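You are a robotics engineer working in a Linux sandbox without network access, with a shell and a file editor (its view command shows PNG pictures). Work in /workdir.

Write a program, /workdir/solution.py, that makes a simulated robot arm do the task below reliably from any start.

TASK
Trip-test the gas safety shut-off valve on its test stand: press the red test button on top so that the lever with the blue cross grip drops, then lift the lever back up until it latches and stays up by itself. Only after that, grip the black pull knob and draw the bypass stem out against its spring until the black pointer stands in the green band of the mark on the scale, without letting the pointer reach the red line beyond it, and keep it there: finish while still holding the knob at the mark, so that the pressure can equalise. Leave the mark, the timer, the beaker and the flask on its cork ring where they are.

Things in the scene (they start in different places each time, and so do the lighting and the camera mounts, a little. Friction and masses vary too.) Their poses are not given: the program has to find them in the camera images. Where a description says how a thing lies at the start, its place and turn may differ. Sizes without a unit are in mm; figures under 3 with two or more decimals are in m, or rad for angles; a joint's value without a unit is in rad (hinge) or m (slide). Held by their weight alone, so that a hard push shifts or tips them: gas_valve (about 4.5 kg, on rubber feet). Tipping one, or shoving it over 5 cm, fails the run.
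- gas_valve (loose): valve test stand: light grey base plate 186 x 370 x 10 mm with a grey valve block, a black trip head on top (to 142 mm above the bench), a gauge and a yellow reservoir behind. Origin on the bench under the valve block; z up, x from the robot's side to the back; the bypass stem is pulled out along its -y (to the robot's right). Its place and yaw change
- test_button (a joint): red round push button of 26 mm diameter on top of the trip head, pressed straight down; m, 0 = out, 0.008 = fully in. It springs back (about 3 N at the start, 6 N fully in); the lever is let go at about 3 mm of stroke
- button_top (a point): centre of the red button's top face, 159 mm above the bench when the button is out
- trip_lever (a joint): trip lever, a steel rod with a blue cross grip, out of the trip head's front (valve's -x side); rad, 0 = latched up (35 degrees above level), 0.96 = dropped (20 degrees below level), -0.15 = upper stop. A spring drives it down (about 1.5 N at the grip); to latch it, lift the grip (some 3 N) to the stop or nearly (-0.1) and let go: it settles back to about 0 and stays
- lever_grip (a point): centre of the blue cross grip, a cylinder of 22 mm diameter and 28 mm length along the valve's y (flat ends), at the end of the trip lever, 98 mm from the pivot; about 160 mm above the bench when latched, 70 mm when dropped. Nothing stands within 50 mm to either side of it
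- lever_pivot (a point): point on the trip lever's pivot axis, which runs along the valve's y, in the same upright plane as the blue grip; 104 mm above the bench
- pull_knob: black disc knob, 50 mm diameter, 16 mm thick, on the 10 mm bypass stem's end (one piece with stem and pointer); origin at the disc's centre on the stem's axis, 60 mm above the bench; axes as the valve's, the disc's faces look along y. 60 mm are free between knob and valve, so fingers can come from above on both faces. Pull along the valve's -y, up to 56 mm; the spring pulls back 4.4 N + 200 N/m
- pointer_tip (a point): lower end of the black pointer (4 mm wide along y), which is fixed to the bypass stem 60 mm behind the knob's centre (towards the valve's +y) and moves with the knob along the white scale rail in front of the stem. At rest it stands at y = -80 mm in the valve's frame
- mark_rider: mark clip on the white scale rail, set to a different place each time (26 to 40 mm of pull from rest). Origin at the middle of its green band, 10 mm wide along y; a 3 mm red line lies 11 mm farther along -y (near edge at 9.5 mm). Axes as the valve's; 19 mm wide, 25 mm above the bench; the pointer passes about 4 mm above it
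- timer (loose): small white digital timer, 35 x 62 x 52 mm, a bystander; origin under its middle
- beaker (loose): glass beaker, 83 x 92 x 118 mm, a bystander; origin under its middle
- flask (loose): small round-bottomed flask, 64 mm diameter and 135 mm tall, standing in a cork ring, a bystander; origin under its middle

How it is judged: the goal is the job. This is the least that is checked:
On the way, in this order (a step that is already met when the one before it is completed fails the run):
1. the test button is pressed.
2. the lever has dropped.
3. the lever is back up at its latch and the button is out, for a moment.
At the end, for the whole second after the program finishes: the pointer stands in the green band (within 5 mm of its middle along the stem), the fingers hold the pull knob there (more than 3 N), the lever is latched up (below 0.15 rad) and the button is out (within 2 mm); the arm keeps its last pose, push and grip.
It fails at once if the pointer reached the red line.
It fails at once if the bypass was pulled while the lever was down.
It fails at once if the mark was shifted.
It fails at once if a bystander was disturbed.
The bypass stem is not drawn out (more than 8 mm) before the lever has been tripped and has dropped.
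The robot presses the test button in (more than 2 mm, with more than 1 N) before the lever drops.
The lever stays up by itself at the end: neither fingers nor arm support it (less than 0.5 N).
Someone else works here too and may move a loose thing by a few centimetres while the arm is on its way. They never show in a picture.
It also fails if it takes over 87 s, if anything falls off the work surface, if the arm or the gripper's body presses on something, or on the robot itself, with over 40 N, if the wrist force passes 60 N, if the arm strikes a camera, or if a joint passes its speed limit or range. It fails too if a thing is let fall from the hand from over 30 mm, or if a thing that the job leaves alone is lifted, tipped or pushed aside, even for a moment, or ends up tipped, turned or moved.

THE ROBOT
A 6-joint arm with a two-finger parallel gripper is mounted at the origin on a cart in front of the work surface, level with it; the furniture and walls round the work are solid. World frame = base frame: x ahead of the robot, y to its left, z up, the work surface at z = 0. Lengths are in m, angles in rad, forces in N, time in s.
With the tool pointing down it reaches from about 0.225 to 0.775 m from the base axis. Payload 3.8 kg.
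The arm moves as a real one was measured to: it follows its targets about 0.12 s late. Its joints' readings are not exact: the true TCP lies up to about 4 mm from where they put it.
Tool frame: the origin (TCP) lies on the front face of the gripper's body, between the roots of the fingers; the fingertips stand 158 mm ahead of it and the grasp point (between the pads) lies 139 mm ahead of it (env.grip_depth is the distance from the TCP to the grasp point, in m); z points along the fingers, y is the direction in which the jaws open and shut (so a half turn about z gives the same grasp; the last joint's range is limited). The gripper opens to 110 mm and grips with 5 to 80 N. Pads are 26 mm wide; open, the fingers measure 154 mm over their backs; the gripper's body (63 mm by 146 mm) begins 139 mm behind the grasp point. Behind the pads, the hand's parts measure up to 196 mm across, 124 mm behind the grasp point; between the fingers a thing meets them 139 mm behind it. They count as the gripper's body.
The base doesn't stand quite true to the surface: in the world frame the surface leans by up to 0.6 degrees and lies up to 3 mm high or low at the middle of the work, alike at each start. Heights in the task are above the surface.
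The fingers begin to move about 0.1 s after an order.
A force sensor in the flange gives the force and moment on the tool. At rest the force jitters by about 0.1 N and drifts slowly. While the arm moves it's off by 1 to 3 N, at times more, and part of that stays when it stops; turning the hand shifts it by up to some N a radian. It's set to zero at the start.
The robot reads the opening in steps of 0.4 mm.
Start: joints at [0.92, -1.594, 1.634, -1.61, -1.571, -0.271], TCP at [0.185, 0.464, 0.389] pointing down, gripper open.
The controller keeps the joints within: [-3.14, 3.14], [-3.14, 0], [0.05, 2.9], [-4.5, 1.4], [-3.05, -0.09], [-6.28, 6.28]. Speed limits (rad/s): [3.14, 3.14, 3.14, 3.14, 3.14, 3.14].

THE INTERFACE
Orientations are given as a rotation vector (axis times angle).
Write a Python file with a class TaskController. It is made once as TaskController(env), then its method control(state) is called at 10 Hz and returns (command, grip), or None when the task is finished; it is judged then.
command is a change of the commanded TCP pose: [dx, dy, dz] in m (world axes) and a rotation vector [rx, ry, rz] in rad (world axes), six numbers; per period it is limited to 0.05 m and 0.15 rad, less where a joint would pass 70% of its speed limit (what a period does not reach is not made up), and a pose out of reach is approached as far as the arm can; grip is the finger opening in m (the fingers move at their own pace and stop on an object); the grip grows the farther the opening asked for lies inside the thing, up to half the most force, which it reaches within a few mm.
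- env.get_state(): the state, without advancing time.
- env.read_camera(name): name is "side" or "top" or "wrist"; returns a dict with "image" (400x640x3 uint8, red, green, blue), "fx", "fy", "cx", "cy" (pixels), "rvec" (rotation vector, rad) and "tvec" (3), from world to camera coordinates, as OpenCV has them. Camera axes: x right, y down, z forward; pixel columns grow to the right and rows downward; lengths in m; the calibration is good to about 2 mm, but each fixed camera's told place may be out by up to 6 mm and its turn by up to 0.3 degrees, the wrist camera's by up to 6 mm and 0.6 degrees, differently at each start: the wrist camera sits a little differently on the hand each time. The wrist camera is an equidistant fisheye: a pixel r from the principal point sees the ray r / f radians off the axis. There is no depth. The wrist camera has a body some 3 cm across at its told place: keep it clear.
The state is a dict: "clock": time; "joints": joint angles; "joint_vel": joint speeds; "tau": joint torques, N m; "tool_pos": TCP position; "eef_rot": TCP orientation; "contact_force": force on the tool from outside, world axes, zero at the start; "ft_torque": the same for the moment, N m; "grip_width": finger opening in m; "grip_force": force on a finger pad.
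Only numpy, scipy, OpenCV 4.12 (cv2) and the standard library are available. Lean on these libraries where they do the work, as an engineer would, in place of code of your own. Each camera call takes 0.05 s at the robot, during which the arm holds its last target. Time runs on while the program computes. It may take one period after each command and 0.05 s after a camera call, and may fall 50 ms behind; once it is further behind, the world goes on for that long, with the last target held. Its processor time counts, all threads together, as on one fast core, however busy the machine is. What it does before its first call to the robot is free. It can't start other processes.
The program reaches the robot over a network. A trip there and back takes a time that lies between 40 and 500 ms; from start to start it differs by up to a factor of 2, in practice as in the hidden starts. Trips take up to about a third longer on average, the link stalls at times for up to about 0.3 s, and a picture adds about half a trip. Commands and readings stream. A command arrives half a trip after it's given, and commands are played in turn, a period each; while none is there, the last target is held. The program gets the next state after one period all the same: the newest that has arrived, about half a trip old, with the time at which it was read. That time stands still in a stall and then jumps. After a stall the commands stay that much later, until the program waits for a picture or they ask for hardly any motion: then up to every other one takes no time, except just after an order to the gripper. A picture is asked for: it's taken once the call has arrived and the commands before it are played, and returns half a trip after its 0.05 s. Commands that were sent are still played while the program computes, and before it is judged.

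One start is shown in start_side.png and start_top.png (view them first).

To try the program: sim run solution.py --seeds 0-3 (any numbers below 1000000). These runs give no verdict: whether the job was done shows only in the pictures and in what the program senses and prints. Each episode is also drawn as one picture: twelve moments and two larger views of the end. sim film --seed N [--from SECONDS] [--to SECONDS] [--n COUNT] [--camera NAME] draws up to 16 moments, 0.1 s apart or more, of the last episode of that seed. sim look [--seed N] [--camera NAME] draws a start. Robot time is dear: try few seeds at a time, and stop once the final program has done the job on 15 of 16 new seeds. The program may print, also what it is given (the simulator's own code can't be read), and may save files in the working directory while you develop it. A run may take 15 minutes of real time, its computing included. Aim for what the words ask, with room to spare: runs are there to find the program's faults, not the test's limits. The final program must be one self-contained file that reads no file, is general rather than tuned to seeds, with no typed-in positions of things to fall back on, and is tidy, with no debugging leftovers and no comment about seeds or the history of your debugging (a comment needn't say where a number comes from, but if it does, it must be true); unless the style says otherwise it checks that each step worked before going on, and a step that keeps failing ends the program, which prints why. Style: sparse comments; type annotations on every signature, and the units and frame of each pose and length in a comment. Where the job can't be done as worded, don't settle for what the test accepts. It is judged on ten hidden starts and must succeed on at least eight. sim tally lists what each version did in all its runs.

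View /workdir/start_side.png

View /workdir/start_top.png

```bash
cd /workdir; ls -la; sim --help; sim run --help; sim look --help; sim film --help; nproc; python3 -V
```

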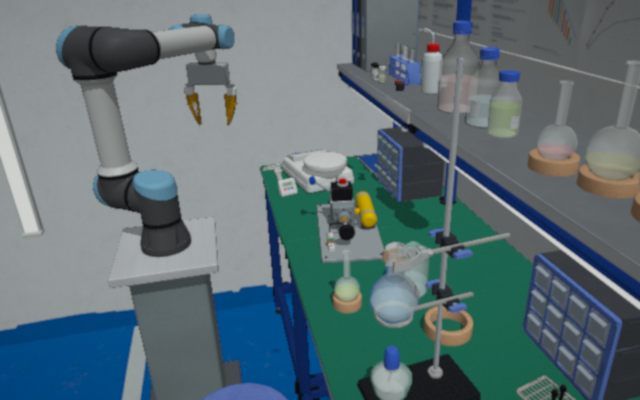

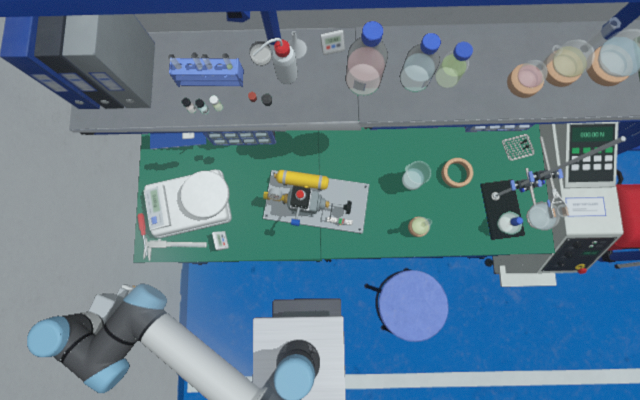

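```text
total 652
drwxr-xr-x  3 agent agent   4096 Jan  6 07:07 .
drwxr-xr-x 23 root  root    4096 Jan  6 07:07 ..
drwxr-xr-x  2 agent agent   4096 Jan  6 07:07 pics
-rw-r--r--  1 agent agent 301334 Jan  1  1970 start_side.png
-rw-r--r--  1 agent agent 350079 Jan  1  1970 start_top.png
usage: sim [-h] {run,look,film,tally} ...

positional arguments:
  {run,look,film,tally}

options:
  -h, --help            show this help message and exit
usage: sim run [-h] [--seeds SEEDS] [--film] program

positional arguments:
  program

options:
  -h, --help     show this help message and exit
  --seeds SEEDS
  --film
usage: sim look [-h] [--seed SEED] [--camera CAMERA]

options:
  -h, --help       show this help message and exit
  --seed SEED
  --camera CAMERA
usage: sim film [-h] [--seed SEED] [--from START] [--to STOP] [--n N]
                [--camera CAMERA]

options:
  -h, --help       show this help message and exit
  --seed SEED
  --from START
  --to STOP
  --n N
  --camera CAMERA
4
Python 3.13.15
```

```bash
cd /workdir; cat > probe.py <<'E'
import numpy as np, cv2, pickle, time
class TaskController:
    def __init__(s, env):
        s.env=env
        print([a for a in dir(env) if not a.startswith('_')], env.grip_depth)
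        st=env.get_state(); print(st)
        d={}
        for n in ['top','side','wrist']:
            c=env.read_camera(n); d[n]=c
            print(n,{k:v for k,v in c.items() if k!='image'}, env.get_state()['clock'])
        d['st']=st
        pickle.dump(d,open('data/p_%d.pkl'%(time.time()*1000),'wb'))
    def control(s,state): return None
E
mkdir -p data; sim run probe.py --seeds 0-1; for s in 0 1 2 3 4 5; do sim look --seed $s --camera top; done; ls pics data
```

```text
seed 0: ran (2.28 s)
  peaks (forces smoothed over 0.04 s; joint_speed as a share of its limit): {'wrist_N': 0.03, 'joint_speed': 0.0}
  printed:
    ['PlanningError', 'get_state', 'grip_depth', 'read_camera'] 0.1389
    {'clock': 0.0, 'joints': array([ 0.919692, -1.594296,  1.6338  , -1.610304, -1.5708  , -0.271308]), 'joint_vel': array([ 0.0014175 , -0.00107551, -0.00395165, -0.00031369, -0.00364273,
           -0.0002561 ]), 'tau': array([ 8.32390518e-02, -2.33207415e+01, -2.45961725e+01, -2.84650889e+00,
            2.11691744e-02,  3.21495096e-03]), 'tool_pos': array([0.18536161, 0.46437041, 0.38890148]), 'eef_rot': array([-1.76218821e+00,  2.60082062e+00, -3.63134326e-06]), 'contact_force': array([0., 0., 0.]), 'ft_torque': array([-6.22618306e-05, -8.76043848e-04,  5.29928034e-04]), 'grip_force': 0.0, 'grip_width': 0.11056500000000001}
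    top {'fx': 388.1700144005504, 'fy': 388.1700144005504, 'cx': 321.6988067897463, 'cy': 202.83476755688068, 'rvec': array([ 2.13467409, -2.12722693,  0.20403924]), 'tvec': array([-0.08774112,  0.54556134,  1.334462  ])} 0.225
    side {'fx': 499.2939382853551, 'fy': 499.2939382853551, 'cx': 331.1861274867754, 'cy': 196.81342217152223, 'rvec': array([ 1.99082615, -0.28178243,  0.15562656]), 'tvec': array([-0.52370001,  0.13078899,  1.53128718])} 0.575
    wrist {'fx': 309.70691628693146, 'fy': 309.70691628693146, 'cx': 318.3217333682263, 'cy': 202.7473057987579, 'rvec': array([-2.89062123,  0.55357302,  0.05666588]), 'tvec': array([0.011752  , 0.46361075, 0.55759946])} 0.875
seed 1: ran (2.26 s)
  peaks (forces smoothed over 0.04 s; joint_speed as a share of its limit): {'wrist_N': 0.03, 'joint_speed': 0.0}
  printed:
    ['PlanningError', 'get_state', 'grip_depth', 'read_camera'] 0.1389
    {'clock': 0.0, 'joints': array([ 0.919704, -1.594296,  1.6338  , -1.610304, -1.5708  , -0.271296]), 'joint_vel': array([-0.00097341,  0.00060991, -0.00344171,  0.00098138,  0.00301043,
            0.00276068]), 'tau': array([ 8.50023623e-02, -2.33314042e+01, -2.45921480e+01, -2.84530133e+00,
            3.01546118e-02,  7.53457924e-03]), 'tool_pos': array([0.18535604, 0.46437263, 0.38890148]), 'eef_rot': array([-1.76218821e+00,  2.60082062e+00, -3.63125557e-06]), 'contact_force': array([0., 0., 0.]), 'ft_torque': array([0.01015385, 0.00676884, 0.00382608]), 'grip_force': 0.0, 'grip_width': 0.11056500000000001}
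    top {'fx': 388.1700144005504, 'fy': 388.1700144005504, 'cx': 321.6988067897463, 'cy': 202.83476755688068, 'rvec': array([ 2.12607226, -2.16515505,  0.18243206]), 'tvec': array([-0.09393425,  0.51378999,  1.34255839])} 0.2333
    side {'fx': 499.2939382853551, 'fy': 499.2939382853551, 'cx': 331.1861274867754, 'cy': 196.81342217152223, 'rvec': array([ 2.023496  , -0.26492972,  0.15530419]), 'tvec': array([-0.52985774,  0.10131672,  1.5401573 ])} 0.5333
    wrist {'fx': 309.70691628693146, 'fy': 309.70691628693146, 'cx': 318.3217333682263, 'cy': 202.7473057987579, 'rvec': array([-2.89062124,  0.55357275,  0.05666586]), 'tvec': array([0.01174546, 0.46360855, 0.55760515])} 0.8333
2 run
picture: /workdir/pics/look_1.png
picture: /workdir/pics/look_2.png
picture: /workdir/pics/look_3.png
picture: /workdir/pics/look_4.png
picture: /workdir/pics/look_5.png
picture: /workdir/pics/look_6.png
data:
p_1799219253068.pkl
p_1799219253290.pkl

pics:
look_1.png
look_2.png
look_3.png
look_4.png
look_5.png
look_6.png
```

```bash
cd /workdir; python3 -c "
import cv2,numpy as np,pickle,glob
from scipy.spatial.transform import Rotation as R
ims=[cv2.imread(f'pics/look_{i}.png') for i in range(1,7)]
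print(ims[0].shape)
ims=[cv2.resize(i[110:290,170:470],None,fx=2.5,fy=2.5,interpolation=cv2.INTER_CUBIC) for i in ims]
cv2.imwrite('m.png',np.vstack([np.hstack(ims[i:i+2]) for i in (0,2,4)]))
for f in sorted(glob.glob('data/p_*')):
  d=pickle.load(open(f,'rb'))
  for n in ['top','side','wrist']:
    Rc=R.from_rotvec(d[n]['rvec']).as_matrix(); p=-Rc.T@d[n]['tvec']; print(n,p)
  Rt=R.from_rotvec(d['st']['eef_rot']).as_matrix()
  print(Rt,Rt.T@(p-d['st']['tool_pos']),Rt.T@Rc.T)
cv2.imwrite('w.png',cv2.resize(d['wrist']['image'][...,::-1],None,fx=2,fy=2))
"
```

View /workdir/m.png

View /workdir/w.png

```text
(400, 640, 3)
top [ 0.29640468 -0.0727584   1.41172767]
side [ 0.1613143  -1.42732755  0.75691587]
wrist [0.1983685  0.53008817 0.45348282]
[[-3.70731318e-01 -9.28740163e-01  5.14792409e-06]
 [-9.28740163e-01  3.70731318e-01  6.95520712e-07]
 [-2.55445470e-06 -4.52323254e-06 -1.00000000e+00]] [-0.06585695  0.01228332 -0.06458122] [[-1.31811964e-03  9.79746983e-01  2.00235141e-01]
 [-9.99999022e-01 -1.38522560e-03  1.95031997e-04]
 [ 4.68452854e-04 -2.00234688e-01  9.79747850e-01]]
top [ 0.2961913  -0.0834835   1.40732656]
side [ 0.17884231 -1.42215575  0.78012004]
wrist [0.19837411 0.53008486 0.45348881]
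[[-3.70731318e-01 -9.28740163e-01  5.14791574e-06]
 [-9.28740163e-01  3.70731318e-01  6.95582487e-07]
 [-2.55450898e-06 -4.52320189e-06 -1.00000000e+00]] [-0.06585596  0.01227088 -0.06458722] [[-1.31830135e-03  9.79746976e-01  2.00235174e-01]
 [-9.99999021e-01 -1.38540389e-03  1.94996760e-04]
 [ 4.68454075e-04 -2.00234721e-01  9.79747844e-01]]
```

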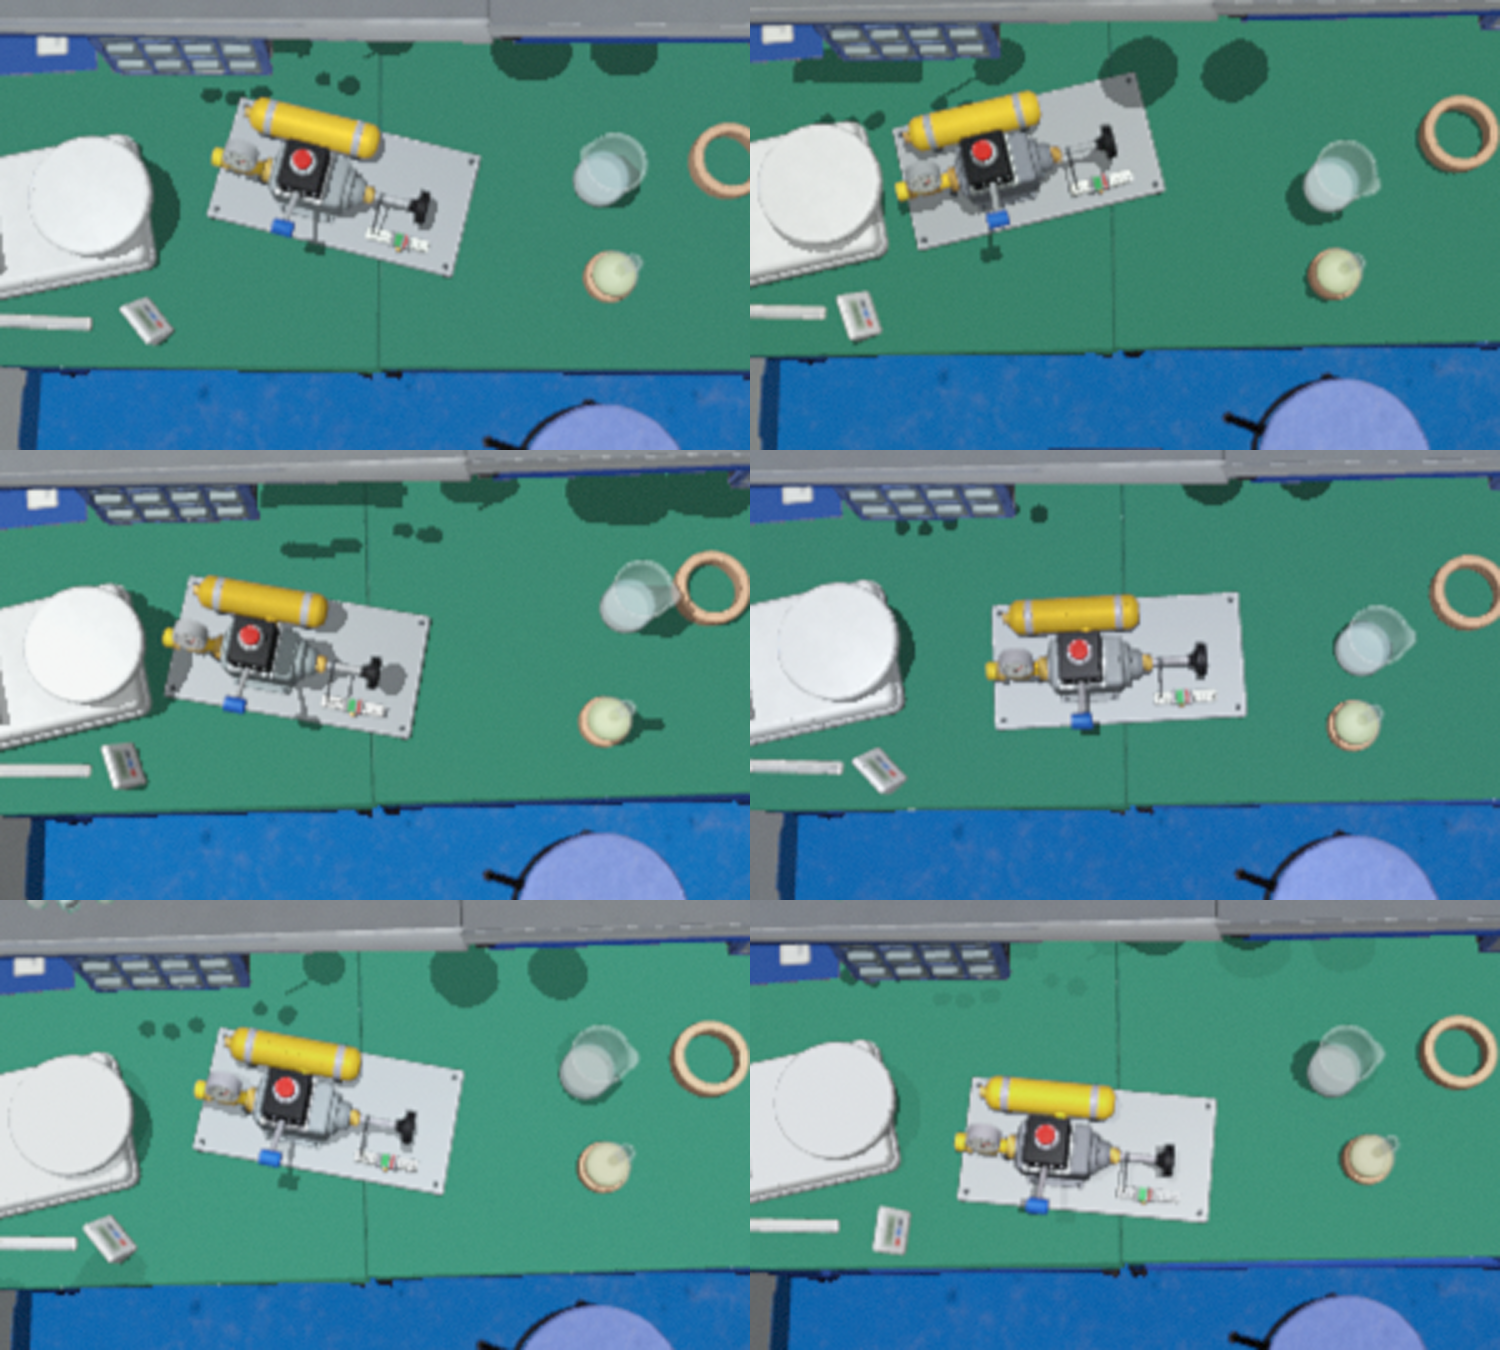

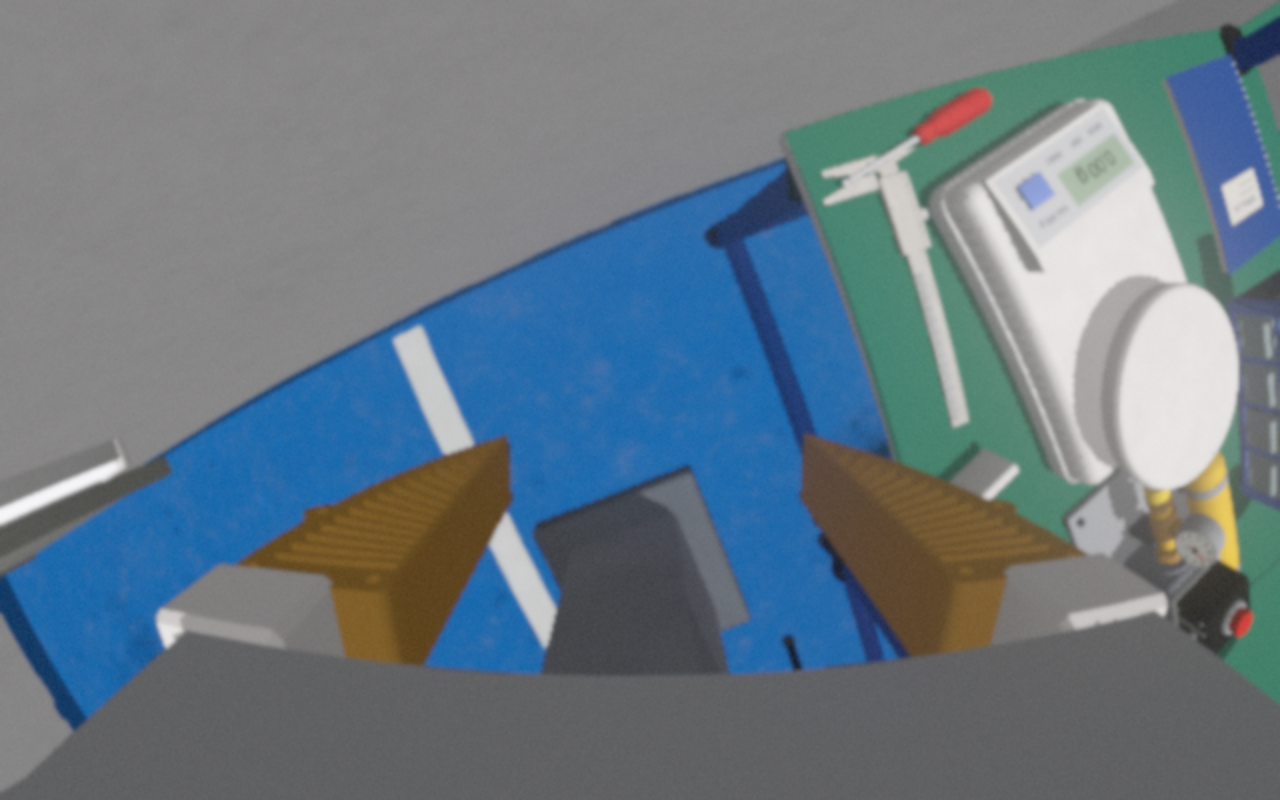

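```bash
cd /workdir; cat > u.py <<'E'
import cv2,numpy as np,pickle,glob
from scipy.spatial.transform import Rotation as R
def ray(c,uv,fish=False):
    x=(uv[0]-c['cx'])/c['fx'];y=(uv[1]-c['cy'])/c['fy']
    if fish:
        r=np.hypot(x,y); d=np.array([x*np.sin(r)/r,y*np.sin(r)/r,np.cos(r)])
    else: d=np.array([x,y,1.])
    Rc=R.from_rotvec(c['rvec']).as_matrix()
    return -Rc.T@c['tvec'],Rc.T@d/np.linalg.norm(d)
def onz(c,uv,z,fish=False):
    o,d=ray(c,uv,fish); return o+d*(z-o[2])/d[2]
def tri(rs):
    A=sum(np.eye(3)-np.outer(d,d) for o,d in rs); b=sum((np.eye(3)-np.outer(d,d))@o for o,d in rs)
    return np.linalg.solve(A,b)
E
python3 -c "
from u import *
d=pickle.load(open(sorted(glob.glob('data/p_*'))[0],'rb'))
print('shelf',tri([ray(d['top'],(72,130)),ray(d['side'],(338,68))]))
print('button',onz(d['top'],(291,174),.159),onz(d['top'],(290,173),.159))
print('edge',onz(d['top'],(300,258),0))
cv2.imwrite('m.png',np.vstack([cv2.resize(d[n]['image'][...,::-1],None,fx=2,fy=2) for n in ('top','side')]))
"
cat > survey.py <<'E'
import numpy as np, cv2, pickle, time
from scipy.spatial.transform import Rotation as R
from u import onz
def down(yaw): return R.from_euler('z',yaw)*R.from_euler('x',np.pi)
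class TaskController:
    def __init__(s, env):
        s.env=env; s.st=env.get_state(); s.p=s.st['tool_pos'].copy(); s.r=R.from_rotvec(s.st['eef_rot']); s.g=.11
        s.d=[]; s.log=[]; s.gen=s.run()
    def control(s,st):
        s.st=st; s.log.append((st,s.p.copy()))
        return next(s.gen,None)
    def move(s,p,r,v=.25):
        p0,r0=s.p.copy(),s.r; w=(r*r0.inv()).as_rotvec()
        n=int(max(np.linalg.norm(p-p0)/v,np.linalg.norm(w)/.8,.3)*15)+1
        for i in range(1,n+1):
            t=i/n; t=t*t*(3-2*t); q=p0+(p-p0)*t; rr=R.from_rotvec(w*t)*r0
            c=np.r_[q-s.p,(rr*s.r.inv()).as_rotvec()]; s.p,s.r=q,rr
            yield c,s.g
    def wait(s,n):
        for i in range(n): yield np.zeros(6),s.g
    def snap(s):
        yield from s.wait(5)
        c=s.env.read_camera('wrist'); c['st']=s.env.get_state(); c['cmd']=s.p.copy(); s.d.append(c)
        print(c['st']['clock'],c['st']['tool_pos']-s.p,c['st']['joints'].round(2),c['st']['contact_force'].round(2),c['st']['grip_width'])
    def run(s):
        c=s.env.read_camera('top'); s.d.append(c)
        s.d.append(s.env.read_camera('wrist'))
        h=cv2.cvtColor(c['image'],cv2.COLOR_RGB2HSV)
        def blobs(m):
            n,l,st,ce=cv2.connectedComponentsWithStats(m.astype(np.uint8)); return [onz(c,ce[i],.16) for i in range(1,n) if 15<st[i,4]<150]
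        red=blobs(((h[...,0]<8)|(h[...,0]>172))&(h[...,1]>130)&(h[...,2]>90)); blue=blobs((h[...,0]>100)&(h[...,0]<120)&(h[...,1]>140)&(h[...,2]>110))
        a,b=min(((a,b) for a in red for b in blue if .3<a[0]<.62 and abs(a[1])<.25),key=lambda t:np.linalg.norm(t[0]-t[1]))
        yaw=np.arctan2(*(a-b)[1::-1]); print(a,b,yaw,np.linalg.norm(a-b))
        Z=R.from_euler('z',yaw)
        P=lambda x,y,z: np.r_[a[:2],0]+Z.apply([x,y,z])
        yield from s.move(P(-.06,-.03,.42),down(yaw)); yield from s.snap()
        yield from s.move(P(0,0,.36),down(yaw)); yield from s.snap()
        s.g=0; yield from s.wait(10); yield from s.snap()
        s.g=.06
        yield from s.move(P(-.11,0,.36),down(yaw)); yield from s.snap()
        yield from s.move(P(-.05,-.14,.36),down(yaw)); yield from s.snap()
        yield from s.move(P(0,-.14,.28),down(yaw)); yield from s.snap()
        yield from s.move(P(0,-.14,.38),down(yaw)); 
        yield from s.move(P(-.05,-.07,.38),down(yaw-1.57)); yield from s.snap()
        pickle.dump((s.d,s.log),open('data/s_%d.pkl'%(time.time()*1000),'wb'))
E
```

View /workdir/m.png

```text
shelf [0.72572212 0.62632731 0.35432319]
button [0.62287455 0.01750038 0.159     ] [0.62628406 0.02088057 0.159     ]
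edge [ 0.35268131 -0.00867807  0.        ]
```

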